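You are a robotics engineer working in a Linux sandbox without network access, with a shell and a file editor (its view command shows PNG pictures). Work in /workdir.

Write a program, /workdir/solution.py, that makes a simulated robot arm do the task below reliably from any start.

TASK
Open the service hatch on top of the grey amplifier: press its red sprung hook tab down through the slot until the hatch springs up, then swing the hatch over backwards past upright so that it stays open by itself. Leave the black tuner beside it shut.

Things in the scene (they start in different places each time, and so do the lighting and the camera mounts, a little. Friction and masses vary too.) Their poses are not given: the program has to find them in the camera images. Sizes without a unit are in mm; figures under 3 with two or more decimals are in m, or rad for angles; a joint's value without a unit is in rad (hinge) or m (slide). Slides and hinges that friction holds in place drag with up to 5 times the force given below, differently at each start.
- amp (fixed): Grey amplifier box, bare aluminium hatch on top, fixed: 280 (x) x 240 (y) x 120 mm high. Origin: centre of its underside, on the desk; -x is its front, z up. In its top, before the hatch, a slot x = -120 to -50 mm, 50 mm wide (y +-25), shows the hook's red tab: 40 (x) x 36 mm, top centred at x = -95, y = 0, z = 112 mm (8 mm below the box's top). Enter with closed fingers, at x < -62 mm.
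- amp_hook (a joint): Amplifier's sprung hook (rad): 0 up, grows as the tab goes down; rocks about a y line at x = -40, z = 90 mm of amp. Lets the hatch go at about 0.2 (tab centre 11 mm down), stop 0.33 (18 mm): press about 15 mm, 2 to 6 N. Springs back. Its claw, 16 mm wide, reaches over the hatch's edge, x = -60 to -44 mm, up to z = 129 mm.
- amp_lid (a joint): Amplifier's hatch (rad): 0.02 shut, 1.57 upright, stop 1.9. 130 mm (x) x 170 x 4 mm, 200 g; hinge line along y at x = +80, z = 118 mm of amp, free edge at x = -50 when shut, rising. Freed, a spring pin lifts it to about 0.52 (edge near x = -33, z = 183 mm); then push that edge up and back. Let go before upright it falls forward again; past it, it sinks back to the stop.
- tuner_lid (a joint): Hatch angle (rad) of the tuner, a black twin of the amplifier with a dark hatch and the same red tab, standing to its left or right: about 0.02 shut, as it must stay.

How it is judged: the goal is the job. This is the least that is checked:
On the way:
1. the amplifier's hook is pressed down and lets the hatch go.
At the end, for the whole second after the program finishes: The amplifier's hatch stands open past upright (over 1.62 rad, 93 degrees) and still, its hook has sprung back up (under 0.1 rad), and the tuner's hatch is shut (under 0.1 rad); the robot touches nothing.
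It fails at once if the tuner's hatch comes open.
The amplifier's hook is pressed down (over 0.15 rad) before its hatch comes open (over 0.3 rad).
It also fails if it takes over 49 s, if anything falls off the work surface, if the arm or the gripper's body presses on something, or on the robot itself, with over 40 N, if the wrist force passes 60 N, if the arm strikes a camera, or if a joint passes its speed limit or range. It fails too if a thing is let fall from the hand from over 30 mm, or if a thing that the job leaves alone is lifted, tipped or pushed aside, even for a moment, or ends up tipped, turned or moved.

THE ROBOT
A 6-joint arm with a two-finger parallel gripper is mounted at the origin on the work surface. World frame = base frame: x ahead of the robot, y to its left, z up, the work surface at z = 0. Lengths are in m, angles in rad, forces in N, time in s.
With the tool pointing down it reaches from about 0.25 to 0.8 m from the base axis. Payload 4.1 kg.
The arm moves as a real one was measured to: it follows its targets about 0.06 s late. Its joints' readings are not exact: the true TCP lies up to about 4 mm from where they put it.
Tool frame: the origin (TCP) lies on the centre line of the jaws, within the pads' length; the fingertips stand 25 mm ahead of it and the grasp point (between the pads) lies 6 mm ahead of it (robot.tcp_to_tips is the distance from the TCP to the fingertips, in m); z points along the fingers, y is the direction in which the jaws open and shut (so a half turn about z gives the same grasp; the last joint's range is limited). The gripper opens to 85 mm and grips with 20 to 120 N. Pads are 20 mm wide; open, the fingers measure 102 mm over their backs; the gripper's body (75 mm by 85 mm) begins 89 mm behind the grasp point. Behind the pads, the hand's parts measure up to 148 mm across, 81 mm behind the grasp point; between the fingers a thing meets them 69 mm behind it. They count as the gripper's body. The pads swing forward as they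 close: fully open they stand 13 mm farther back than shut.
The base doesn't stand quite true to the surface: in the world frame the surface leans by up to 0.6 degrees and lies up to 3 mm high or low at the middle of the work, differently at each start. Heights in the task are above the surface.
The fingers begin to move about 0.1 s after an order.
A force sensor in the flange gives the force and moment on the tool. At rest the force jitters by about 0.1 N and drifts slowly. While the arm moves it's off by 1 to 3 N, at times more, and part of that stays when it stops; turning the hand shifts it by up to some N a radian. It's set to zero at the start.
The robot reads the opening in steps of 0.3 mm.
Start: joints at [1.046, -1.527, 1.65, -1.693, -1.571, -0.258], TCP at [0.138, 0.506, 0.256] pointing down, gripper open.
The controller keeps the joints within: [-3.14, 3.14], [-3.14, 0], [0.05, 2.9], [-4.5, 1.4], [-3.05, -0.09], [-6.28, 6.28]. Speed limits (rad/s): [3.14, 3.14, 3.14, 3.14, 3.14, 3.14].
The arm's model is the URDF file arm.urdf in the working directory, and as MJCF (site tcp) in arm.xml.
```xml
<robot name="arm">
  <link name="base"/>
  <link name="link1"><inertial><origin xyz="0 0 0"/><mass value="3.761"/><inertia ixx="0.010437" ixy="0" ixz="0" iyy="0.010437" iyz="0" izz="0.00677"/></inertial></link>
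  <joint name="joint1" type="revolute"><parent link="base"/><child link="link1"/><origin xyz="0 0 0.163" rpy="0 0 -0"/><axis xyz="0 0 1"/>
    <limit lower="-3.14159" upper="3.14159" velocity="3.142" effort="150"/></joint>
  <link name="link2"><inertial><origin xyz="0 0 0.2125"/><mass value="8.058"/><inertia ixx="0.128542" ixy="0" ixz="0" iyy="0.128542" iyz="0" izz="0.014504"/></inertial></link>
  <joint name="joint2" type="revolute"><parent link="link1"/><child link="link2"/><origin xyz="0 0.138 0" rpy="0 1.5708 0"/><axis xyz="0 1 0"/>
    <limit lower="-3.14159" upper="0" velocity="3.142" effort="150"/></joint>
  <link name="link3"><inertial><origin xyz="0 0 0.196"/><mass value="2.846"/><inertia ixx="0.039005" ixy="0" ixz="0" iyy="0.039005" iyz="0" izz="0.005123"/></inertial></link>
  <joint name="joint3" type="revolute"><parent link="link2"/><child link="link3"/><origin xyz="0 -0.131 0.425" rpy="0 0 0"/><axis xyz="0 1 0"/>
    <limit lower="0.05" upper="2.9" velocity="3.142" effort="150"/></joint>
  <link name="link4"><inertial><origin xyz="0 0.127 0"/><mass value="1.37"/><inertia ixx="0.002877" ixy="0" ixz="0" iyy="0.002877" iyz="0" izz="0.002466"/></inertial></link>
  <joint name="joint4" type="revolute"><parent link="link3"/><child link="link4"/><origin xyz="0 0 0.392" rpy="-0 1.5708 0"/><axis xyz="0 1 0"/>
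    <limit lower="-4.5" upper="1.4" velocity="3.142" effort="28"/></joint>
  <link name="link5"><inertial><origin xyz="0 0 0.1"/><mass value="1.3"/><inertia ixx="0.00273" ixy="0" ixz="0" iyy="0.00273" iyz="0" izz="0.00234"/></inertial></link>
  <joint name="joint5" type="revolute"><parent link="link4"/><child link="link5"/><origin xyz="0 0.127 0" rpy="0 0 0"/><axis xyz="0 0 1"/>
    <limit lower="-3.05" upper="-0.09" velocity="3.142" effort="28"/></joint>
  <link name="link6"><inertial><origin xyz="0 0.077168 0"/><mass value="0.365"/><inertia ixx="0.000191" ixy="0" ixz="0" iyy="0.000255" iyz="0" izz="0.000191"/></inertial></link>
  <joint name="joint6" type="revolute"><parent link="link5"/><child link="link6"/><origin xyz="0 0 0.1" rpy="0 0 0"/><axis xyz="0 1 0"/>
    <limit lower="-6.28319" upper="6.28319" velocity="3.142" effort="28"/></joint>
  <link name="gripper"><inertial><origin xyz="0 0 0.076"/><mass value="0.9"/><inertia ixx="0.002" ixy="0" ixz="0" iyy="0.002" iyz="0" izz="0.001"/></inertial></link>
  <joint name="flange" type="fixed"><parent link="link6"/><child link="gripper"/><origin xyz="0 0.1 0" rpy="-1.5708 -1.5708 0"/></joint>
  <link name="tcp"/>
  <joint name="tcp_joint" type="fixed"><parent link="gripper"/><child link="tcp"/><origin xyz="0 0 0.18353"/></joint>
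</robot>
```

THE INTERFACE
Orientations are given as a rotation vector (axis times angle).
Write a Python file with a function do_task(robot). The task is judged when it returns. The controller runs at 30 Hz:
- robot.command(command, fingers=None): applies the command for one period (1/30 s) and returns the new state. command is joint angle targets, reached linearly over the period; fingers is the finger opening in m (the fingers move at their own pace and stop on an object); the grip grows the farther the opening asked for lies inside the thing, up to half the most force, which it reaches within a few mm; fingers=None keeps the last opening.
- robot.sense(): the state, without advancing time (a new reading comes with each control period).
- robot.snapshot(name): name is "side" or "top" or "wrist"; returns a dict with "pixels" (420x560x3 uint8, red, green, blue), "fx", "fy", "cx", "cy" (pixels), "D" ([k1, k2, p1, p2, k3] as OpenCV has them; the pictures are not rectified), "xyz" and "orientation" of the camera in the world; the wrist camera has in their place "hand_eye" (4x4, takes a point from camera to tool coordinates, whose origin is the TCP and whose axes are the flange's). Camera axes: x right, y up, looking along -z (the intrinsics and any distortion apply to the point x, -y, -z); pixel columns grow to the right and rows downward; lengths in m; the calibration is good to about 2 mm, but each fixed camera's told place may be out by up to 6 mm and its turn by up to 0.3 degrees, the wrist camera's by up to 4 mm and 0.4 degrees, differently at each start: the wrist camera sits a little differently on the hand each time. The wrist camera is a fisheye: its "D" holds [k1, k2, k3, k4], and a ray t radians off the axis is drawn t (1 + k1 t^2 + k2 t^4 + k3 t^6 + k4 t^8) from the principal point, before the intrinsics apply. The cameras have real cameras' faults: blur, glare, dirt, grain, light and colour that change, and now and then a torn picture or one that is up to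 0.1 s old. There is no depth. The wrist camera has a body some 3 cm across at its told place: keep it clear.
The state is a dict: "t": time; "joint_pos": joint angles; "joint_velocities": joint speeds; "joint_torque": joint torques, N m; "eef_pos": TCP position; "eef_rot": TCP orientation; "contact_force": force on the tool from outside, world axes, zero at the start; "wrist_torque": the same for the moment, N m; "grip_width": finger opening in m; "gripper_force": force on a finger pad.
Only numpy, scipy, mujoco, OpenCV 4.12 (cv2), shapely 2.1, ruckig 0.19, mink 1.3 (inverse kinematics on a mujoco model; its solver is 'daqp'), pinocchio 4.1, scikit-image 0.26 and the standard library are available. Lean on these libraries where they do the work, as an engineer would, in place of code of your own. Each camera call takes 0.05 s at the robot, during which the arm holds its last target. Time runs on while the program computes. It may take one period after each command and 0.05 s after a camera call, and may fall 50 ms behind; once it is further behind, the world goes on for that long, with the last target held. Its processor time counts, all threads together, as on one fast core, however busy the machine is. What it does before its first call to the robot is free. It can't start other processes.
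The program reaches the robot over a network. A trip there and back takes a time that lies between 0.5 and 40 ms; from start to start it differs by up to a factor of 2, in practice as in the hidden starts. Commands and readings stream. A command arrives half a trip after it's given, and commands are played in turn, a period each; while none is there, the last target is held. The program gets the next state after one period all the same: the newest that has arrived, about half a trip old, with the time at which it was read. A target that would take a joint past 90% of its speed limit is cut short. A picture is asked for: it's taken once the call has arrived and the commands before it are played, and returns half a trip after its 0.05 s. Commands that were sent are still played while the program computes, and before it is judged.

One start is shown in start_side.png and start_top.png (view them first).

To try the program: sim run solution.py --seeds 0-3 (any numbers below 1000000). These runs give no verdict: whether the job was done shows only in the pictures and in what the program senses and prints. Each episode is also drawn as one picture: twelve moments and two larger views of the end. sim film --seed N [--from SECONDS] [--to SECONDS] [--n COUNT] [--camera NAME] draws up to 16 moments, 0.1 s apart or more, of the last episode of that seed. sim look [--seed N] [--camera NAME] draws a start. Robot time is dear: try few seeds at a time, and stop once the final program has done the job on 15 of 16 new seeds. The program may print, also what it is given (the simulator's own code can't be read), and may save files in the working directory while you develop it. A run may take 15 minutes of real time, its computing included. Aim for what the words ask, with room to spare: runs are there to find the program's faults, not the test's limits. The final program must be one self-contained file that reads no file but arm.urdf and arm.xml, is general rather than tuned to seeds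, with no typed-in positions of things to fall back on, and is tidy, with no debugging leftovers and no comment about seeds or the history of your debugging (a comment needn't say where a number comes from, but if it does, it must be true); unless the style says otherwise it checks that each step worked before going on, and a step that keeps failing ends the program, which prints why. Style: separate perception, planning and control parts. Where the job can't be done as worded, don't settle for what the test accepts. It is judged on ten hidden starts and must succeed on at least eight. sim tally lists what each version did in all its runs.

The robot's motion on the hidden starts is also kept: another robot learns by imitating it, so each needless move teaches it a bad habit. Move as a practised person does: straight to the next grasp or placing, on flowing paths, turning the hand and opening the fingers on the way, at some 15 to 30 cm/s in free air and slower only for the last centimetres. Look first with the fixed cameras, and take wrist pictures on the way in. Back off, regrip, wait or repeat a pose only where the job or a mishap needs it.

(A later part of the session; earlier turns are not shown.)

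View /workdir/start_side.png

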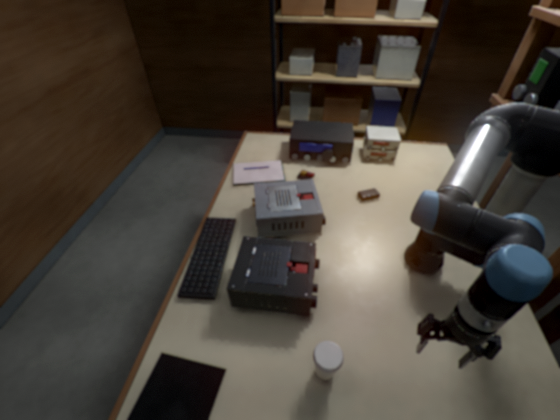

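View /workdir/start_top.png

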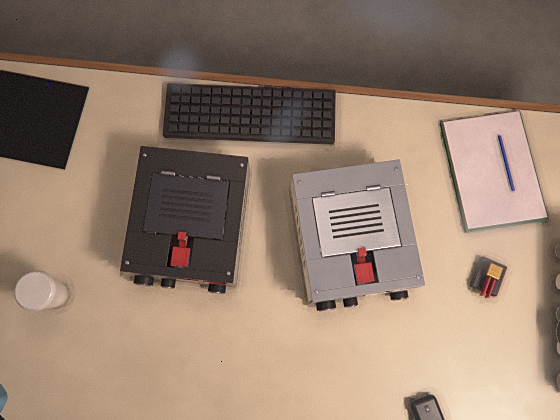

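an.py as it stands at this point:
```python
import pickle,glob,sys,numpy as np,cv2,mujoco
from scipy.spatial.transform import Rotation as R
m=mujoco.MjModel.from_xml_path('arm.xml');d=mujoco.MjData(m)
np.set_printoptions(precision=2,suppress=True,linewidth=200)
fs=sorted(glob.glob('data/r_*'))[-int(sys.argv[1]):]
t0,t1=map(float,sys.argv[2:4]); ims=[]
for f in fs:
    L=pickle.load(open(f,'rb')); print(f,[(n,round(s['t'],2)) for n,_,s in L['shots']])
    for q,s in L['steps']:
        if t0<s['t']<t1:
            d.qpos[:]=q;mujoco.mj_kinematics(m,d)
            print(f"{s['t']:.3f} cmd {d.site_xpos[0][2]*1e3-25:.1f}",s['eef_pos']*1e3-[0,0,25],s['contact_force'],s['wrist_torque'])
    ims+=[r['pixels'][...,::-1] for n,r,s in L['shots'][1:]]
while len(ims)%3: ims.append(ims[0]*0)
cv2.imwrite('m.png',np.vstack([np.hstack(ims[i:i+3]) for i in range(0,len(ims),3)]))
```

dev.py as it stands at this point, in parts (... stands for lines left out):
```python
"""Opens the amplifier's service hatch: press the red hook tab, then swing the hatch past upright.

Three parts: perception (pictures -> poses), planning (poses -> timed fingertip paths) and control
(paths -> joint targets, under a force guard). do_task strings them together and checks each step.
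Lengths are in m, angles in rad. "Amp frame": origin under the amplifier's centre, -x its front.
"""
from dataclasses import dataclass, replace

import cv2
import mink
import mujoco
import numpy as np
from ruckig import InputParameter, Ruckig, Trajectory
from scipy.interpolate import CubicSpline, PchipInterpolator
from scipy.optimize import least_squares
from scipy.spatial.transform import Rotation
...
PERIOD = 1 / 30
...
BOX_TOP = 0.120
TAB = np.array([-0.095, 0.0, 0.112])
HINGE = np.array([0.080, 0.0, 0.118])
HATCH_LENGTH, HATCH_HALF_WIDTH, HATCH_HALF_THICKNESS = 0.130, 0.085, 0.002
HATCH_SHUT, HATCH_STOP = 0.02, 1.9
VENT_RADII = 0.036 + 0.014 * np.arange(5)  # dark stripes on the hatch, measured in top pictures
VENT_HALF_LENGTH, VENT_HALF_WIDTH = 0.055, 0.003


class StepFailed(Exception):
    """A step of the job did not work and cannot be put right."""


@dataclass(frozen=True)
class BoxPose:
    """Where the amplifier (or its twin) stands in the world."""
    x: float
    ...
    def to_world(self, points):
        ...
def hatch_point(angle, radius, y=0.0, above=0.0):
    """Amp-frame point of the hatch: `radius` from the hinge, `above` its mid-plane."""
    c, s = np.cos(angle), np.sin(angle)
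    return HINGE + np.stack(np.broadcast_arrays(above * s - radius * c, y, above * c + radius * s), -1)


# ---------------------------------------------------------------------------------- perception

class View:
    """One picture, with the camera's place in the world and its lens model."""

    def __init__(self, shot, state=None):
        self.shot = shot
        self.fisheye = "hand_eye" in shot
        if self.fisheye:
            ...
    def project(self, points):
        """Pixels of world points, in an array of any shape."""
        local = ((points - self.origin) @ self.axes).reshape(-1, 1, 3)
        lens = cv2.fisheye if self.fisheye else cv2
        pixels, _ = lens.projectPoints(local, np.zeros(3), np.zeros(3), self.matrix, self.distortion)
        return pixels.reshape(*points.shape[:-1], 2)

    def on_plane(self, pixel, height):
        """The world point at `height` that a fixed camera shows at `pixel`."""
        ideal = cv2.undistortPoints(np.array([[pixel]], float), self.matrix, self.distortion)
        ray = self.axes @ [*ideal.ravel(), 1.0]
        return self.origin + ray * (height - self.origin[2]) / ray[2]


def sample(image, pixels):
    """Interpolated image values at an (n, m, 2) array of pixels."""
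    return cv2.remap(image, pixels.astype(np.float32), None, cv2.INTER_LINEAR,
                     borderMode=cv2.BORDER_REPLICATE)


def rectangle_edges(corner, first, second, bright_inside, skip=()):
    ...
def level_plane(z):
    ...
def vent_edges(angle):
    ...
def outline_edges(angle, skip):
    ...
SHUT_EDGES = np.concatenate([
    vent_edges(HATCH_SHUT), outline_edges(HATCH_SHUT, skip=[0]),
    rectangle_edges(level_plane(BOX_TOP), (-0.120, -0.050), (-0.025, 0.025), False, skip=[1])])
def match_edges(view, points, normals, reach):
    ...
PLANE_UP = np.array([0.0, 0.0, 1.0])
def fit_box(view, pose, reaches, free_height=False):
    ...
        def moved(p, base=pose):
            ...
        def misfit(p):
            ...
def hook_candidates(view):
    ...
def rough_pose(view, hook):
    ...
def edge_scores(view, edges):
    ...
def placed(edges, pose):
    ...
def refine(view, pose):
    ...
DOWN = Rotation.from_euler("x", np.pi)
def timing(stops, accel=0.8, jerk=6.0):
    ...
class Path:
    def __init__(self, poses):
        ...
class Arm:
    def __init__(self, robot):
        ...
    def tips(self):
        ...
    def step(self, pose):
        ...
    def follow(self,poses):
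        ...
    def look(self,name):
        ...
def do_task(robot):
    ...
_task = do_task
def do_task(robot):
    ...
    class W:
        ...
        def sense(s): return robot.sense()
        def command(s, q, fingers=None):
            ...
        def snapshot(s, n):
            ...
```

```bash
cd /workdir; cat > solution.py <<'E'
"""Opens the amplifier's service hatch: press the red hook tab, then swing the hatch past upright.

Three parts: perception (pictures -> poses and angles), planning (poses -> timed hand paths) and
control (hand paths -> joint targets, under a force guard). The job at the end of the file strings
them together and checks each step.

Lengths are in m, angles in rad. The amp frame has its origin under the amplifier's centre, -x to
its front and z up. A hand pose is (x, y, z, yaw, tilt): the closed fingertips in the world, the
heading of the hand's camera side, and how far the fingers lean from straight down to that heading.
"""
from dataclasses import dataclass, replace

import cv2
import mink
import mujoco
import numpy as np
from ruckig import InputParameter, Ruckig, Trajectory
from scipy.interpolate import BSpline
from scipy.optimize import least_squares
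from scipy.spatial.transform import Rotation

cv2.setNumThreads(1)

PERIOD = 1 / 30

# The amplifier, in the amp frame.
BOX_TOP = 0.120
SLOT_X, SLOT_HALF_WIDTH = (-0.120, -0.050), 0.025
TAB_X, TAB_TOP = -0.095, 0.112
HOOK_CENTROID_X = -0.086  # middle of the red area (tab and claw) as seen from above
HINGE = np.array([0.080, 0.0, 0.118])
HATCH_LENGTH, HATCH_HALF_WIDTH, HATCH_HALF_THICKNESS = 0.130, 0.085, 0.002
HATCH_SHUT, HATCH_SPRUNG, HATCH_STOP = 0.02, 0.52, 1.9
VENT_RADII = 0.036 + 0.014 * np.arange(5)  # the hatch's dark stripes, checked against top pictures
VENT_HALF_LENGTH, VENT_HALF_WIDTH = 0.055, 0.003


class StepFailed(Exception):
    """A step of the job did not work and cannot be put right."""


@dataclass(frozen=True)
class BoxPose:
    """Where the amp frame lies in the world."""
    x: float
    y: float
    z: float
    yaw: float

    def turned(self, vectors):
        c, s = np.cos(self.yaw), np.sin(self.yaw)
        return np.asarray(vectors) @ [[c, s, 0], [-s, c, 0], [0, 0, 1]]

    def to_world(self, points):
        return self.turned(points) + [self.x, self.y, self.z]


def hatch_point(angle, radius, y=0.0, above=0.0):
    """Amp-frame point of the hatch, `radius` from the hinge and `above` its mid-plane."""
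    c, s = np.cos(angle), np.sin(angle)
    offset = np.broadcast_arrays(above * s - radius * c, y, above * c + radius * s)
    return HINGE + np.stack(offset, -1)


# ------------------------------------------------------------------------------------ perception

class View:
    """One picture, with the camera's place in the world and its lens model."""

    def __init__(self, shot, state):
        self.fisheye = "hand_eye" in shot
        if self.fisheye:
            tool = Rotation.from_rotvec(state["eef_rot"]).as_matrix()
            hand_eye = np.asarray(shot["hand_eye"])
            self.origin = state["eef_pos"] + tool @ hand_eye[:3, 3]
            axes = tool @ hand_eye[:3, :3]
        else:
            self.origin = np.asarray(shot["xyz"])
            axes = Rotation.from_rotvec(shot["orientation"]).as_matrix()
        self.axes = axes * [1, -1, -1]
        self.matrix = np.array([[shot["fx"], 0, shot["cx"]], [0, shot["fy"], shot["cy"]], [0, 0, 1]])
        self.distortion = np.asarray(shot["D"], float)
        rgb = cv2.GaussianBlur(np.asarray(shot["pixels"], np.float32), (0, 0), 0.7)
        self.brightness = np.log(cv2.cvtColor(rgb, cv2.COLOR_RGB2GRAY) + 12)
        self.redness = rgb[..., 0] - np.maximum(rgb[..., 1], rgb[..., 2])

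    def project(self, points):
        """Pixels of world points, in an array of any shape."""
        local = ((points - self.origin) @ self.axes).reshape(-1, 1, 3)
        if self.fisheye:
            pixels = cv2.fisheye.distortPoints(local[..., :2] / local[..., 2:],
                                               self.matrix, self.distortion)
        else:
            pixels, _ = cv2.projectPoints(local, np.zeros(3), np.zeros(3),
                                          self.matrix, self.distortion)
        return pixels.reshape(*points.shape[:-1], 2)

    def on_plane(self, pixel, height):
        """The world point at `height` that a fixed camera shows at `pixel`."""
        ideal = cv2.undistortPoints(np.array([[pixel]], float), self.matrix, self.distortion)
        ray = self.axes @ [*ideal.ravel(), 1.0]
        return self.origin + ray * (height - self.origin[2]) / ray[2]


def sample(image, pixels):
    """Interpolated image values at an (n, m, 2) array of pixels."""
    return cv2.remap(image, pixels.astype(np.float32), None, cv2.INTER_LINEAR,
                     borderMode=cv2.BORDER_REPLICATE)


def rectangle_edges(first, second, bright_inside, sides=range(4)):
    """Rows (a, b, da, db): points on a rectangle's sides, and the way to the brighter side.

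    `first` and `second` are the ranges of a and b. Sides 0 and 1 bound a; 2 and 3 bound b.
    """
    rows = []
    for side in sides:
        across, (low, high) = (first, second) if side < 2 else (second, first)
        count = max(1, round((high - low) / 0.012))
        way = 1.0 if (side % 2 == 0) == bright_inside else -1.0
        for spot in low + (high - low) * (np.arange(count) + 0.5) / count:
            level = across[side % 2]
            rows.append((level, spot, way, 0) if side < 2 else (spot, level, 0, way))
    return np.array(rows)


VENT_EDGES = np.concatenate([
    rectangle_edges((r - VENT_HALF_WIDTH, r + VENT_HALF_WIDTH),
                    (-VENT_HALF_LENGTH, VENT_HALF_LENGTH), False) for r in VENT_RADII])
RIM_EDGES = rectangle_edges((0, HATCH_LENGTH), (-HATCH_HALF_WIDTH, HATCH_HALF_WIDTH), True, (1, 2, 3))
SLOT_EDGES = rectangle_edges(SLOT_X, (-SLOT_HALF_WIDTH, SLOT_HALF_WIDTH), False, (0, 2, 3))


def on_hatch(edges, angle):
    """Amp-frame points and normals of edges on the hatch's top face, for one angle or a column."""
    radius, y, d_radius, d_y = edges.T
    return (hatch_point(angle, radius, y, HATCH_HALF_THICKNESS),
            hatch_point(angle, d_radius, d_y) - HINGE)


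def shut_box_edges():
    """Amp-frame points and normals of the edges seen on an amplifier whose hatch is shut."""
    points, normals = on_hatch(np.concatenate([VENT_EDGES, RIM_EDGES]), HATCH_SHUT)
    return (np.concatenate([points, np.insert(SLOT_EDGES[:, :2], 2, BOX_TOP, axis=1)]),
            np.concatenate([normals, np.insert(SLOT_EDGES[:, 2:], 2, 0.0, axis=1)]))


SHUT_POINTS, SHUT_NORMALS = shut_box_edges()


def edge_steps(view, points, normals):
    """Brightness steps across world edges, (sets, n), scaled to saturate at +-1."""
    steps = (sample(view.brightness, view.project(points + 0.002 * normals))
             - sample(view.brightness, view.project(points - 0.002 * normals)))
    return np.clip(steps / 0.25, -1, 1)


def match_edges(view, points, normals, reach):
    """The strongest dark-to-bright step near each level edge: its pixel, direction and height."""
    pixels = view.project(points)
    along = view.project(points + 0.001 * np.cross(normals, [0, 0, 1])) - pixels
    across = view.project(points + 0.001 * normals) - pixels
    direction = along[:, ::-1] * [1, -1] / np.linalg.norm(along, axis=1, keepdims=True)
    pixels_per_m = (across * direction).sum(1, keepdims=True) / 0.001
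    direction *= np.sign(pixels_per_m)
    shares = np.linspace(-1, 1, 41)
    offsets = reach * shares * np.abs(pixels_per_m)
    spots = pixels[:, None] + offsets[..., None] * direction[:, None]
    half = 0.75 * direction[:, None]
    steps = sample(view.brightness, spots + half) - sample(view.brightness, spots - half)
    best = np.arange(len(points)), (steps * (1 - 0.3 * shares ** 2)).argmax(1)
    return spots[best], direction, steps[best]


def fit_box(view, pose, reaches, free_height):
    """Fits a pose to the shut amplifier's edges. Returns it and the share of edges that agree."""
    def moved(change):
        dx, dy, dyaw, dz = change
        return BoxPose(pose.x + dx, pose.y + dy, pose.z + dz * free_height, pose.yaw + dyaw)

    def misfit(change):
        pixels = view.project(moved(change).to_world(SHUT_POINTS))
        return ((pixels - found) * direction).sum(1) * (step > 0.08)

    for reach in reaches:
        found, direction, step = match_edges(view, pose.to_world(SHUT_POINTS),
                                             pose.turned(SHUT_NORMALS), reach)
        fit = least_squares(misfit, np.zeros(4), loss="soft_l1", f_scale=0.5, x_scale=0.01, max_nfev=8)
        pose = moved(fit.x)
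    return pose, np.mean((step > 0.08) & (np.abs(fit.fun) < 1.0))


def hook_candidates(view):
    """World positions of the red patches that are large enough to be a hook."""
    red = cv2.morphologyEx(view.redness, cv2.MORPH_TOPHAT, np.ones((41, 41), np.uint8))
    red = cv2.GaussianBlur(red, (0, 0), 1.0)
    _, labels, stats, _ = cv2.connectedComponentsWithStats((red > 25).astype(np.uint8))
    areas = stats[1:, cv2.CC_STAT_AREA]
    for label in np.flatnonzero((areas > 150) & (areas < 3000)) + 1:
        rows, columns = np.nonzero(labels == label)
        values = red[rows, columns]
        core = values > 0.5 * np.percentile(values, 90)
        yield view.on_plane((columns[core].mean(), rows[core].mean()), TAB_TOP)


def rough_pose(view, hook):
    """Turns the amplifier's light and dark pattern about a hook: best correlation and its pose."""
    x, y = np.mgrid[-0.125:0.135:0.01, -0.105:0.11:0.01].reshape(2, -1)
    radius = HINGE[0] - x
    hatch = (radius > 0) & (radius < HATCH_LENGTH) & (np.abs(y) < HATCH_HALF_WIDTH)
    vents = (np.abs(radius - VENT_RADII.mean()) < 0.035) & (np.abs(y) < VENT_HALF_LENGTH)
    slot = (x > SLOT_X[0]) & (x < SLOT_X[1]) & (np.abs(y) < SLOT_HALF_WIDTH)
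    pattern = 0.4 * hatch - 0.6 * vents - 1.0 * slot
    pattern -= pattern.mean()
    points = np.stack([x, y, np.full_like(x, BOX_TOP)], 1)
    poses = [BoxPose(hook[0] - HOOK_CENTROID_X * np.cos(yaw), hook[1] - HOOK_CENTROID_X * np.sin(yaw),
                     0.0, yaw) for yaw in np.radians(np.arange(-72, 73, 4))]
    values = sample(view.brightness, view.project(np.array([p.to_world(points) for p in poses])))
    values -= values.mean(1, keepdims=True)
    scores = values @ pattern / (np.linalg.norm(values, axis=1) * np.linalg.norm(pattern) + 1e-9)
    return scores.max(), poses[scores.argmax()]


def find_amplifier(view):
    """The amplifier's pose from a top picture, or None.

    The tuner has the same hook, but neither a bright hatch nor dark stripes on it.
    """
    guesses = sorted((rough_pose(view, hook) for hook in hook_candidates(view)), key=lambda g: -g[0])
    for correlation, guess in guesses[:3]:
        pose, agreement = fit_box(view, guess, (0.006, 0.004, 0.003), free_height=False)
        if correlation > 0.35 and agreement > 0.7:
            return pose
    return None


def refine_amplifier(view, pose):
    """The amplifier's pose, height included, from a wrist picture of it shut, or None."""
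    for axis in np.eye(3)[[0, 1, 0]]:
        shifts = np.arange(-0.02, 0.021, 0.002)[:, None] * pose.turned(axis)
        steps = edge_steps(view, pose.to_world(SHUT_POINTS) + shifts[:, None], pose.turned(SHUT_NORMALS))
        dx, dy, _ = shifts[steps.mean(1).argmax()]
        pose = replace(pose, x=pose.x + dx, y=pose.y + dy)
    pose, agreement = fit_box(view, pose, (0.005, 0.004, 0.003), free_height=True)
    return pose if agreement > 0.65 and abs(pose.z) < 0.015 else None


def low_hatch_angle(view, amp):
    """The angle of a shut or sprung hatch from its stripes and rim in a wrist picture, or None."""
    angles = np.arange(0.0, 0.8, 0.01)
    scores = 0.0
    for edges, weight, polarity in ((VENT_EDGES, 0.6, np.positive), (RIM_EDGES, 0.4, np.abs)):
        points, normals = on_hatch(edges, angles[:, None])
        scores += weight * polarity(edge_steps(view, amp.to_world(points), amp.turned(normals))).mean(1)
    print("low", angles[scores.argmax()], scores.max())
    return angles[scores.argmax()] if scores.max() > 0.35 else None


# -------------------------------------------------------------------------------------- planning

TRAVEL_SPEED, NEAR_SPEED, SWING_SPEED, PRESS_SPEED = 0.30, 0.15, 0.16, 0.025
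LOOK_HEIGHT = BOX_TOP + 0.035  # fingertips, when the wrist picture is taken
FEEL_RANGE = 0.008             # the tab is felt for from this far above to this far below its top
PRESS_X = TAB_X + 0.001
TAB_DRIFT = 0.32               # the tab rocks forward by this much for each unit it goes down
PAD_HALF_WIDTH = 0.010
PUSH_RADIUS = HATCH_LENGTH - 0.020
PUSH_TILT = 0.55
PUSH_END = 1.80


def hand_pose(amp, x, z, tilt=0.0):
    """The hand pose with the fingertips at (x, 0, z) of the amp frame."""
    return np.r_[amp.to_world([x, 0.0, z]), amp.yaw, tilt]


def timed_distances(legs, speed=0.0):
    """Jerk-limited distances, a period apart. `legs` lists (end distance, top speed, end speed)."""
    distances, position, clock = [], 0.0, PERIOD
    for end, top_speed, end_speed in legs:
        leg, motion = InputParameter(1), Trajectory(1)
        leg.current_position, leg.current_velocity = [position], [speed]
        leg.target_position, leg.target_velocity = [end], [end_speed]
        leg.max_velocity, leg.max_acceleration, leg.max_jerk = [top_speed], [0.8], [6.0]
        Ruckig(1).calculate(leg, motion)
        while clock < motion.duration:
            distances.append(motion.at_time(clock)[0][0])
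            clock += PERIOD
        position, speed, clock = end, end_speed, clock - motion.duration
    return np.array(distances + [position])


class Path:
    """A smooth curve of hand poses from the first guide pose to the last, rounding those between."""

    def __init__(self, guides):
        degree = min(3, len(guides) - 1)
        knots = np.r_[[0] * degree, np.linspace(0, 1, len(guides) - degree + 1), [1] * degree]
        self.curve = BSpline(knots, np.array(guides), degree)
        self.grid = np.linspace(0, 1, 600)
        chords = np.linalg.norm(np.diff(self.curve(self.grid)[:, :3], axis=0), axis=1)
        self.distances = np.r_[0, np.cumsum(chords)]
        self.length = self.distances[-1]

    def timed(self, legs, start_speed=0.0):
        return self.curve(np.interp(timed_distances(legs, start_speed), self.distances, self.grid))

    def to_rest(self, speed, start_speed=0.0):
        return self.timed([(self.length, speed, 0.0)], start_speed)


def plan_approach(start, amp):
    """Across the desk at the starting height, curving down to just above the tab."""
    end = hand_pose(amp, PRESS_X, LOOK_HEIGHT)
    above = np.r_[end[:2], max(start[2], end[2] + 0.05), end[3:]]
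    return Path([start, (start + above) / 2, above, end]).to_rest(TRAVEL_SPEED)


def plan_descent(start, amp):
    """Into line with the tab and down to it, slowly over the stretch where it may be met."""
    heights = (BOX_TOP + 0.018, BOX_TOP + 0.012, BOX_TOP, TAB_TOP - FEEL_RANGE)
    path = Path([start] + [hand_pose(amp, PRESS_X, z) for z in heights])
    return path.timed([(path.length - 2 * FEEL_RANGE, NEAR_SPEED, PRESS_SPEED),
                       (path.length, PRESS_SPEED, PRESS_SPEED)])


def plan_press(start, amp, depth, start_speed):
    """Down to `depth` below the tab's top, going with the tab as it rocks so as not to drag on it."""
    end = hand_pose(amp, PRESS_X - TAB_DRIFT * depth, TAB_TOP - depth)
    return Path([start, end]).to_rest(PRESS_SPEED, start_speed)


def pushing_pose(amp, angle, tilt=PUSH_TILT):
    """The hand pose that has the fingertips' leading corner under the hatch at `angle`."""
    x, _, z = hatch_point(angle, PUSH_RADIUS, above=-HATCH_HALF_THICKNESS)
    return hand_pose(amp, x - PAD_HALF_WIDTH * np.cos(tilt), z - PAD_HALF_WIDTH * np.sin(tilt), tilt)


def plan_swing(start, amp):
    """Out of the slot, over the claw, under the raised edge and round the hinge, in one stroke."""
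    lead_in = [start, hand_pose(amp, PRESS_X - 0.001, TAB_TOP + 0.003),
               hand_pose(amp, PRESS_X + 0.003, BOX_TOP + 0.017, 0.06),
               hand_pose(amp, PRESS_X + 0.030, BOX_TOP + 0.028, 0.24),
               pushing_pose(amp, HATCH_SPRUNG - 0.14, 0.42)]
    arc = [pushing_pose(amp, angle) for angle in np.linspace(HATCH_SPRUNG + 0.1, PUSH_END, 8)]
    return Path(lead_in + arc).to_rest(SWING_SPEED)


def plan_withdrawal(start, amp):
    """Back and up, clear of the open hatch and far enough to see it."""
    end = start + np.r_[amp.turned([-0.07, 0.0, 0.02]), 0.0, 0.0]
    return Path([start, end]).to_rest(NEAR_SPEED)


# --------------------------------------------------------------------------------------- control

FORCE_LIMIT = 25.0
HAND_DOWN = Rotation.from_euler("x", np.pi)


class Arm:
    """Follows hand poses with the fingers closed, and reads the sensors."""

    def __init__(self, robot):
        self.configuration = mink.Configuration(mujoco.MjModel.from_xml_path("arm.xml"))
        self.task = mink.FrameTask("tcp", "site", position_cost=1.0, orientation_cost=1.0)
        self.robot = robot
        self.state = robot.sense()
        self.configuration.update(self.state["joint_pos"])
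        heading = Rotation.from_rotvec(self.state["eef_rot"]).apply([1, 0, 0])
        self.pose = np.r_[self.fingertips(), np.arctan2(heading[1], heading[0]), 0.0]

    def fingertips(self):
        tool = Rotation.from_rotvec(self.state["eef_rot"])
        return self.state["eef_pos"] + tool.apply([0, 0, self.robot.tcp_to_tips])

    def force(self):
        return np.asarray(self.state["contact_force"])

    def look(self, camera):
        shot = self.robot.snapshot(camera)
        self.state = self.robot.sense()
        return View(shot, self.state)

    def step(self, pose):
        tool = (Rotation.from_euler("ZY", [pose[3], -pose[4]]) * HAND_DOWN).as_matrix()
        tcp = pose[:3] - self.robot.tcp_to_tips * tool[:, 2]
        self.task.set_target(mink.SE3.from_rotation_and_translation(mink.SO3.from_matrix(tool), tcp))
        for _ in range(2):
            velocity = mink.solve_ik(self.configuration, [self.task], PERIOD, "daqp", damping=1e-8)
            self.configuration.integrate_inplace(velocity, PERIOD)
        if np.linalg.norm(self.task.compute_error(self.configuration)) > 0.002:
            raise StepFailed("the path leaves the arm's reach")
        self.state = self.robot.command(self.configuration.q, 0.0)
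        self.pose = pose

    def follow(self, poses, until=lambda: False):
        """Plays poses, one a period. Returns whether `until` cut that short."""
        start_force, played = self.force(), [self.pose]
        for pose in poses:
            self.step(pose)
            if until():
                return True
            if np.linalg.norm(self.force() - start_force) > FORCE_LIMIT:
                for earlier in played[:-7:-1]:
                    self.step(earlier)
                raise StepFailed("the hand met something unexpected")
            played.append(pose)
        return False

    def hold(self, seconds):
        self.follow([self.pose] * round(seconds / PERIOD))


# --------------------------------------------------------------------------------------- the job

TOUCH_FORCE, STOP_FORCE = 2.2, 13.0
PRESS_DEPTHS = (0.013, 0.015, 0.017)  # at the pads' edge, which is nearer the pivot than TAB_X


def perceive(arm, camera, interpret, complaint):
    """Takes pictures until `interpret` makes sense of one."""
    for _ in range(5):
        result = interpret(arm.look(camera))
        if result is not None:
            return result
    raise StepFailed(complaint)


def go_to_tab(arm):
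    amp = perceive(arm, "top", find_amplifier, "the top camera shows no amplifier with a shut hatch")
    print(amp)
    arm.follow(plan_approach(arm.pose, amp))
    if arm.state["grip_width"] > 0.004:
        raise StepFailed("the fingers did not close")
    return perceive(arm, "wrist", lambda view: refine_amplifier(view, amp),
                    "the wrist camera does not show the amplifier where the top camera did")


def release_hatch(arm, amp):
    free_forces = [arm.force()[2]]

    def pushed_back(force):
        return arm.force()[2] - np.median(free_forces[-9:]) > force

    def touched():
        if arm.fingertips()[2] < amp.z + TAB_TOP + FEEL_RANGE and pushed_back(TOUCH_FORCE):
            return True
        free_forces.append(arm.force()[2])
        return False

    if not arm.follow(plan_descent(arm.pose, amp), until=touched):
        raise StepFailed("the fingers did not meet the tab")
    felt = replace(amp, z=arm.fingertips()[2] + PRESS_SPEED * PERIOD / 2 - TAB_TOP)
    print(amp, felt.z)
    speed = PRESS_SPEED
    for depth in PRESS_DEPTHS:
        at_stop = arm.follow(plan_press(arm.pose, felt, depth, speed), until=lambda: pushed_back(STOP_FORCE))
        speed = 0.0
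        for _ in range(3):
            angle = low_hatch_angle(arm.look("wrist"), amp)
            if angle is not None and angle > 0.2:
                return felt
        if at_stop:
            break
    raise StepFailed("the hatch did not spring up")


def swing_hatch(arm, amp):
    arm.follow(plan_swing(arm.pose, amp))
    arm.follow(plan_withdrawal(arm.pose, amp))
    for i in range(3):
        arm.look("wrist"); arm.hold(.3)
    arm.look("top"); arm.look("side")


def do_task(robot):
    arm = Arm(robot)
    try:
        amp = go_to_tab(arm)
        amp = release_hatch(arm, amp)
        swing_hatch(arm, amp)
    except StepFailed as failure:
        print(f"Stopped: {failure}.")
E
cat solution.py wrap.py > dev.py; sim run dev.py --seeds 0-1; python an.py 2 4.2 9 | tail -125
```

View /workdir/m.png

```text
seed 0: ran (8.95 s, 0.05 s of it while the program computed)
  peaks (forces smoothed over 0.04 s; joint_speed as a share of its limit): {'wrist_N': 8.18, 'joint_speed': 0.38}
  printed:
    BoxPose(x=np.float64(0.5567660681303789), y=np.float64(0.1864076988794091), z=np.float64(0.0), yaw=np.float64(-0.2930811031273268))
    BoxPose(x=np.float64(0.5521479631625442), y=np.float64(0.18858684689395921), z=np.float64(0.006109941220238041), yaw=np.float64(-0.2814533987149935)) 0.005922538920917375
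    low 0.29 0.80028623
    data/r_1799214585034197002.pkl
seed 1: ran (10.07 s, 0.05 s of it while the program computed)
  peaks (forces smoothed over 0.04 s; joint_speed as a share of its limit): {'wrist_N': 7.93, 'joint_speed': 0.32}
  printed:
    BoxPose(x=np.float64(0.5238079845313066), y=np.float64(-0.20368319612117214), z=np.float64(0.0), yaw=np.float64(0.26645613150718706))
    BoxPose(x=np.float64(0.5259632036827812), y=np.float64(-0.20732707099311642), z=np.float64(0.0019401240751843098), yaw=np.float64(0.27635818824295527)) 0.003209373595844195
    low 0.36 0.90584135
    data/r_1799214586997554133.pkl
seed 0 drawn, picture: /workdir/pics/film_10_0.png
seed 1 drawn, picture: /workdir/pics/film_10_1.png
2 run
4.325 cmd 111.9 [ 435.14 -233.18  113.25] [-9.56 -0.23  5.71] [0.02 1.57 0.01]
4.358 cmd 111.1 [ 434.87 -233.26  112.49] [-9.65 -0.09  6.03] [0.03 1.68 0.  ]
4.392 cmd 110.3 [ 434.58 -233.35  111.73] [-10.16  -0.27   6.3 ] [0.04 1.7  0.01]
4.425 cmd 109.5 [ 434.29 -233.44  110.96] [-9.91 -0.9   6.36] [0.05 1.7  0.  ]
4.458 cmd 108.7 [ 434.01 -233.52  110.19] [-9.81 -0.48  6.38] [0.06 1.66 0.  ]
4.492 cmd 108.0 [ 433.74 -233.6   109.42] [-9.45  0.04  6.3 ] [0.09 1.63 0.01]
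4.525 cmd 107.2 [ 433.48 -233.68  108.64] [-8.7   0.12  6.09] [0.1  1.56 0.01]
4.558 cmd 106.4 [ 433.22 -233.75  107.88] [-8.82  0.2   6.3 ] [0.12 1.45 0.02]
4.592 cmd 105.6 [ 432.97 -233.82  107.1 ] [-8.72 -0.06  6.22] [0.16 1.34 0.01]
4.625 cmd 104.8 [ 432.73 -233.9   106.34] [-7.79 -0.05  6.31] [0.17 1.2  0.  ]
4.658 cmd 104.1 [ 432.49 -233.96  105.56] [-7.39 -0.03  5.56] [ 0.2   1.02 -0.  ]
4.692 cmd 103.3 [ 432.26 -234.02  104.79] [-6.81  0.03  5.44] [0.23 0.82 0.01]
4.725 cmd 102.6 [ 432.04 -234.08  104.03] [-6.17  0.47  5.64] [0.26 0.61 0.02]
4.758 cmd 102.3 [ 431.85 -234.13  103.34] [-5.34  0.35  5.55] [0.28 0.4  0.01]
4.792 cmd 102.2 [ 431.71 -234.15  102.83] [-5.16  0.61  5.56] [0.28 0.23 0.  ]
4.825 cmd 102.2 [ 431.65 -234.17  102.57] [-4.69  0.85  5.44] [ 0.28  0.19 -0.  ]
4.908 cmd 102.2 [ 431.65 -234.2   102.51] [-5.07  0.76  5.87] [0.33 0.26 0.  ]
4.942 cmd 102.5 [ 431.65 -234.19  102.54] [-4.66  0.8   5.76] [0.32 0.25 0.01]
4.975 cmd 103.2 [ 431.67 -234.12  102.68] [-5.    0.39  5.46] [ 0.31  0.23 -0.  ]
5.008 cmd 104.5 [ 431.76 -234.06  103.12] [-4.96  0.61  4.77] [0.32 0.13 0.  ]
5.042 cmd 106.7 [ 431.94 -233.98  104.06] [-4.43  0.85  4.01] [ 0.29 -0.07  0.  ]
5.075 cmd 109.8 [ 432.26 -233.87  105.69] [-3.56  0.6   2.41] [ 0.27 -0.39 -0.  ]
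5.108 cmd 113.6 [ 432.75 -233.71  108.15] [-2.23  0.46  1.69] [ 0.22 -0.6  -0.01]
5.142 cmd 118.2 [ 433.34 -233.59  111.44] [-2.19 -0.25  1.08] [ 0.11 -0.49 -0.  ]
5.175 cmd 123.1 [ 434.09 -233.35  115.45] [-3.53 -0.8  -0.53] [ 0.03 -0.14 -0.01]
5.208 cmd 128.1 [ 434.94 -233.07  119.96] [-3.78  0.01 -1.21] [ 0.01  0.01 -0.  ]
5.242 cmd 132.9 [ 436.09 -232.76  124.84] [-3.89  0.54 -1.57] [-0.    0.03 -0.01]
5.275 cmd 137.3 [ 437.6  -232.36  129.78] [-3.7  -1.   -0.69] [-0.02  0.06 -0.01]
5.308 cmd 141.0 [ 439.6  -231.86  134.46] [-5.17 -0.36  0.14] [-0.03  0.13 -0.01]
5.342 cmd 143.9 [ 442.13 -231.16  138.6 ] [-5.64 -1.45  0.27] [-0.06  0.19 -0.02]
5.375 cmd 146.2 [ 445.25 -230.34  142.11] [-5.56 -1.05 -0.99] [-0.07  0.24 -0.02]
5.408 cmd 148.0 [ 448.77 -229.36  144.87] [-6.17 -1.31 -1.01] [-0.08  0.29 -0.02]
5.442 cmd 149.3 [ 452.58 -228.28  146.99] [-5.03 -0.7  -0.25] [-0.09  0.33 -0.02]
5.475 cmd 150.4 [ 456.57 -227.14  148.61] [-5.7  -0.86 -0.44] [-0.12  0.38 -0.01]
5.508 cmd 151.5 [ 460.7  -225.95  149.89] [-5.5  -0.76 -0.22] [-0.12  0.42 -0.  ]
5.542 cmd 152.5 [ 464.9  -224.74  150.97] [-4.56 -1.04 -0.06] [-0.14  0.46 -0.02]
5.575 cmd 153.8 [ 469.13 -223.51  152.  ] [-4.64 -0.7  -1.05] [-0.15  0.5  -0.01]
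5.608 cmd 155.5 [ 473.35 -222.29  153.13] [-5.43 -0.18 -1.78] [-0.16  0.55 -0.01]
5.642 cmd 157.8 [ 477.46 -221.08  154.54] [-4.51 -0.36 -2.37] [-0.17  0.59 -0.01]
5.675 cmd 160.9 [ 481.33 -219.92  156.43] [-5.06 -0.22 -2.4 ] [-0.18  0.64 -0.01]
5.708 cmd 164.6 [ 484.81 -218.87  158.96] [-6.08 -1.03 -4.17] [-0.2   0.7  -0.01]
5.742 cmd 168.6 [ 487.71 -218.06  162.06] [-12.07  -1.86  -1.56] [-0.49  1.91  0.01]
5.775 cmd 172.8 [ 490.33 -217.36  165.73] [-10.68  -0.92  -1.78] [-0.36  1.72  0.06]
5.808 cmd 177.0 [ 492.86 -216.65  169.77] [-7.5  -1.4  -4.36] [-0.34  1.17 -0.02]
5.842 cmd 181.2 [ 495.43 -215.94  173.92] [-7.11 -1.29 -3.91] [-0.36  1.26 -0.02]
5.875 cmd 185.2 [ 498.16 -215.09  178.02] [-7.5  -0.91 -4.08] [-0.34  1.28  0.02]
5.908 cmd 189.1 [ 501.2  -214.32  182.15] [-7.86 -0.07 -4.43] [-0.31  1.27  0.02]
5.942 cmd 192.8 [ 504.56 -213.45  186.23] [-7.24 -1.02 -4.01] [-0.28  1.23  0.01]
5.975 cmd 196.3 [ 508.17 -212.49  190.11] [-8.01 -1.29 -3.81] [-0.3   1.19  0.  ]
6.008 cmd 199.7 [ 512.02 -211.41  193.9 ] [-6.63 -0.94 -3.14] [-0.33  1.16 -0.01]
6.042 cmd 202.8 [ 515.99 -210.28  197.42] [-6.25 -1.67 -2.9 ] [-0.35  1.15 -0.03]
6.075 cmd 205.7 [ 520.1 -209.1  200.7] [-6.13 -2.08 -2.33] [-0.39  1.14 -0.06]
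6.108 cmd 208.3 [ 524.34 -207.9   203.75] [-6.67 -0.58 -3.44] [-0.45  1.14 -0.09]
6.142 cmd 210.8 [ 528.71 -206.67  206.58] [-7.11 -1.05 -2.25] [-0.44  1.23 -0.07]
6.175 cmd 213.0 [ 533.21 -205.42  209.21] [-7.78 -1.52 -1.7 ] [-0.41  1.2  -0.05]
6.208 cmd 215.0 [ 537.82 -204.13  211.63] [-7.76 -1.27 -0.83] [-0.42  1.14 -0.07]
6.242 cmd 216.7 [ 542.54 -202.8   213.8 ] [-7.74 -0.93 -0.53] [-0.4   1.11 -0.07]
6.275 cmd 218.2 [ 547.35 -201.45  215.71] [-7.47 -1.59 -0.86] [-0.38  1.08 -0.07]
6.308 cmd 219.4 [ 552.23 -200.05  217.36] [-7.12 -1.78 -1.5 ] [-0.37  1.05 -0.07]
6.342 cmd 220.3 [ 557.2  -198.64  218.75] [-8.13 -1.6  -1.81] [-0.36  1.02 -0.07]
6.375 cmd 221.0 [ 562.22 -197.21  219.87] [-8.04 -0.88 -1.23] [-0.34  0.99 -0.06]
6.408 cmd 221.5 [ 567.29 -195.76  220.72] [-6.57 -0.73 -0.43] [-0.34  0.98 -0.04]
6.442 cmd 221.6 [ 572.39 -194.31  221.32] [-6.37 -1.03 -0.87] [-0.32  0.95 -0.06]
6.475 cmd 221.6 [ 577.5  -192.85  221.67] [-6.   -1.57 -1.76] [-0.31  0.92 -0.05]
6.508 cmd 221.3 [ 582.57 -191.41  221.78] [-6.14 -1.61 -1.07] [-0.29  0.87 -0.05]
6.542 cmd 221.0 [ 587.45 -190.01  221.64] [-6.24 -0.41 -1.26] [-0.3   0.83 -0.05]
6.575 cmd 220.6 [ 591.94 -188.7   221.34] [-6.45 -0.71 -0.91] [-0.31  0.79 -0.07]
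6.608 cmd 220.3 [ 595.85 -187.56  220.94] [-5.69 -0.94 -2.38] [-0.31  0.78 -0.07]
6.642 cmd 220.1 [ 599.   -186.61  220.54] [-5.4  -0.99 -1.82] [-0.28  0.78 -0.05]
6.675 cmd 220.0 [ 601.34 -185.9   220.19] [-5.6  -1.17 -2.01] [-0.24  0.77 -0.03]
6.708 cmd 219.9 [ 602.9  -185.42  219.94] [-6.1  -1.34 -1.39] [-0.22  0.77 -0.02]
6.742 cmd 219.9 [ 603.79 -185.14  219.87] [-5.45 -1.15 -1.69] [-0.22  0.79 -0.02]
6.775 cmd 219.9 [ 604.21 -185.02  219.78] [-5.78 -0.84 -1.96] [-0.23  0.82 -0.01]
6.808 cmd 219.9 [ 604.34 -185.    219.76] [-5.68 -0.66 -2.07] [-0.24  0.84 -0.02]
6.842 cmd 220.0 [ 604.34 -185.02  219.79] [-5.97 -0.77 -2.12] [-0.24  0.84 -0.01]
6.875 cmd 220.1 [ 604.16 -185.14  219.86] [-5.45 -0.66 -1.98] [-0.24  0.82 -0.01]
6.908 cmd 220.5 [ 603.69 -185.25  219.97] [-5.47 -0.74 -2.28] [-0.23  0.8  -0.01]
6.942 cmd 221.1 [ 602.76 -185.49  220.23] [-4.74 -0.08 -2.  ] [-0.22  0.78 -0.01]
6.975 cmd 222.0 [ 601.14 -185.9   220.62] [-4.93 -0.03 -2.1 ] [-0.2   0.78  0.  ]
7.008 cmd 223.1 [ 598.78 -186.56  221.3 ] [-4.83 -0.65 -2.53] [-0.22  0.77 -0.01]
7.042 cmd 224.3 [ 595.68 -187.44  222.22] [-4.   -0.06 -2.69] [-0.23  0.79 -0.  ]
7.075 cmd 225.6 [ 591.93 -188.51  223.34] [-4.84 -0.16 -1.55] [-0.22  0.82 -0.01]
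7.108 cmd 227.0 [ 587.72 -189.72  224.62] [-5.31  0.74 -1.79] [-0.24  0.84 -0.01]
7.142 cmd 228.4 [ 583.23 -191.02  225.99] [-5.2   0.27 -2.  ] [-0.23  0.86 -0.01]
7.175 cmd 229.7 [ 578.63 -192.34  227.4 ] [-5.9  -0.16 -2.37] [-0.24  0.86 -0.01]
7.208 cmd 231.1 [ 574.   -193.68  228.81] [-5.84 -0.74 -2.62] [-0.25  0.86 -0.01]
7.242 cmd 232.5 [ 569.36 -195.01  230.23] [-5.54 -1.14 -2.93] [-0.25  0.87 -0.  ]
7.275 cmd 233.9 [ 564.73 -196.33  231.62] [-4.86 -1.55 -2.55] [-0.24  0.86 -0.01]
7.308 cmd 235.2 [ 560.1  -197.65  233.  ] [-5.9  -1.18 -1.65] [-0.24  0.87 -0.  ]
7.342 cmd 236.5 [ 555.55 -198.95  234.37] [-6.13 -0.92 -1.93] [-0.25  0.89 -0.01]
7.375 cmd 237.6 [ 551.18 -200.2   235.69] [-6.21 -1.08 -1.77] [-0.26  0.91 -0.02]
7.408 cmd 238.5 [ 547.19 -201.34  236.9 ] [-6.37 -1.54 -1.53] [-0.28  0.93 -0.01]
7.442 cmd 239.1 [ 543.78 -202.34  237.96] [-6.47 -0.52 -1.4 ] [-0.28  0.96 -0.01]
7.475 cmd 239.5 [ 541.08 -203.13  238.81] [-6.1  -1.   -0.94] [-0.27  0.96 -0.01]
7.508 cmd 239.8 [ 539.17 -203.72  239.47] [-6.29 -1.45 -1.3 ] [-0.27  0.94 -0.02]
7.542 cmd 239.9 [ 537.94 -204.06  239.81] [-6.31 -0.89 -1.84] [-0.26  0.93 -0.02]
7.575 cmd 239.9 [ 537.3  -204.24  239.98] [-5.72 -0.89 -1.81] [-0.26  0.91 -0.01]
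7.608 cmd 239.9 [ 537.02 -204.3   240.03] [-5.41 -0.57 -2.14] [-0.25  0.89 -0.01]
7.692 cmd 239.9 [ 536.95 -204.27  239.97] [-5.09 -0.77 -2.27] [-0.24  0.87 -0.01]
7.725 cmd 239.9 [ 536.95 -204.24  239.93] [-4.82 -0.68 -2.14] [-0.25  0.87 -0.02]
7.758 cmd 239.9 [ 536.96 -204.23  239.91] [-4.91 -0.88 -2.03] [-0.25  0.86 -0.02]
7.792 cmd 239.9 [ 536.97 -204.22  239.9 ] [-5.04 -0.82 -1.94] [-0.24  0.87 -0.01]
7.825 cmd 239.9 [ 536.97 -204.21  239.89] [-4.86 -0.48 -1.8 ] [-0.25  0.86 -0.01]
7.858 cmd 239.9 [ 536.97 -204.21  239.88] [-4.78 -0.81 -2.01] [-0.25  0.86 -0.01]
7.892 cmd 239.9 [ 536.98 -204.21  239.88] [-4.88 -0.79 -1.95] [-0.25  0.87 -0.01]
7.925 cmd 239.9 [ 536.98 -204.21  239.88] [-5.02 -0.72 -1.98] [-0.25  0.86 -0.01]
7.958 cmd 239.9 [ 536.98 -204.21  239.88] [-4.98 -0.85 -2.2 ] [-0.25  0.86 -0.01]
8.050 cmd 239.9 [ 536.98 -204.21  239.88] [-4.92 -0.52 -1.9 ] [-0.24  0.86 -0.02]
8.083 cmd 239.9 [ 536.98 -204.21  239.88] [-4.85 -0.82 -1.79] [-0.24  0.86 -0.01]
8.117 cmd 239.9 [ 536.98 -204.2   239.88] [-5.09 -0.78 -1.75] [-0.24  0.86 -0.02]
8.150 cmd 239.9 [ 536.98 -204.21  239.88] [-4.97 -0.64 -1.82] [-0.24  0.86 -0.02]
8.183 cmd 239.9 [ 536.98 -204.2   239.88] [-4.64 -0.68 -1.94] [-0.24  0.85 -0.01]
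8.217 cmd 239.9 [ 536.98 -204.2   239.88] [-4.93 -0.58 -2.05] [-0.25  0.86 -0.01]
8.250 cmd 239.9 [ 536.98 -204.21  239.88] [-4.9  -0.85 -1.99] [-0.24  0.86 -0.01]
8.283 cmd 239.9 [ 536.98 -204.2   239.88] [-4.95 -0.64 -1.96] [-0.25  0.86 -0.01]
8.317 cmd 239.9 [ 536.98 -204.2   239.88] [-5.09 -0.76 -2.  ] [-0.25  0.86 -0.01]
8.400 cmd 239.9 [ 536.98 -204.2   239.88] [-4.78 -0.7  -1.85] [-0.24  0.86 -0.02]
8.433 cmd 239.9 [ 536.98 -204.21  239.88] [-4.84 -0.49 -1.97] [-0.25  0.87 -0.02]
8.467 cmd 239.9 [ 536.98 -204.2   239.88] [-4.84 -0.81 -1.89] [-0.24  0.85 -0.01]
8.500 cmd 239.9 [ 536.98 -204.2   239.88] [-4.62 -0.65 -1.8 ] [-0.24  0.85 -0.02]
8.533 cmd 239.9 [ 536.98 -204.2   239.88] [-4.94 -0.79 -1.76] [-0.25  0.86 -0.01]
8.567 cmd 239.9 [ 536.98 -204.2   239.88] [-5.11 -0.74 -1.92] [-0.25  0.86 -0.01]
8.600 cmd 239.9 [ 536.98 -204.2   239.88] [-5.   -0.57 -1.97] [-0.24  0.86 -0.02]
8.633 cmd 239.9 [ 536.98 -204.2   239.88] [-5.04 -0.69 -1.78] [-0.24  0.86 -0.01]
8.667 cmd 239.9 [ 536.98 -204.2   239.88] [-5.07 -0.59 -1.82] [-0.25  0.86 -0.02]
```

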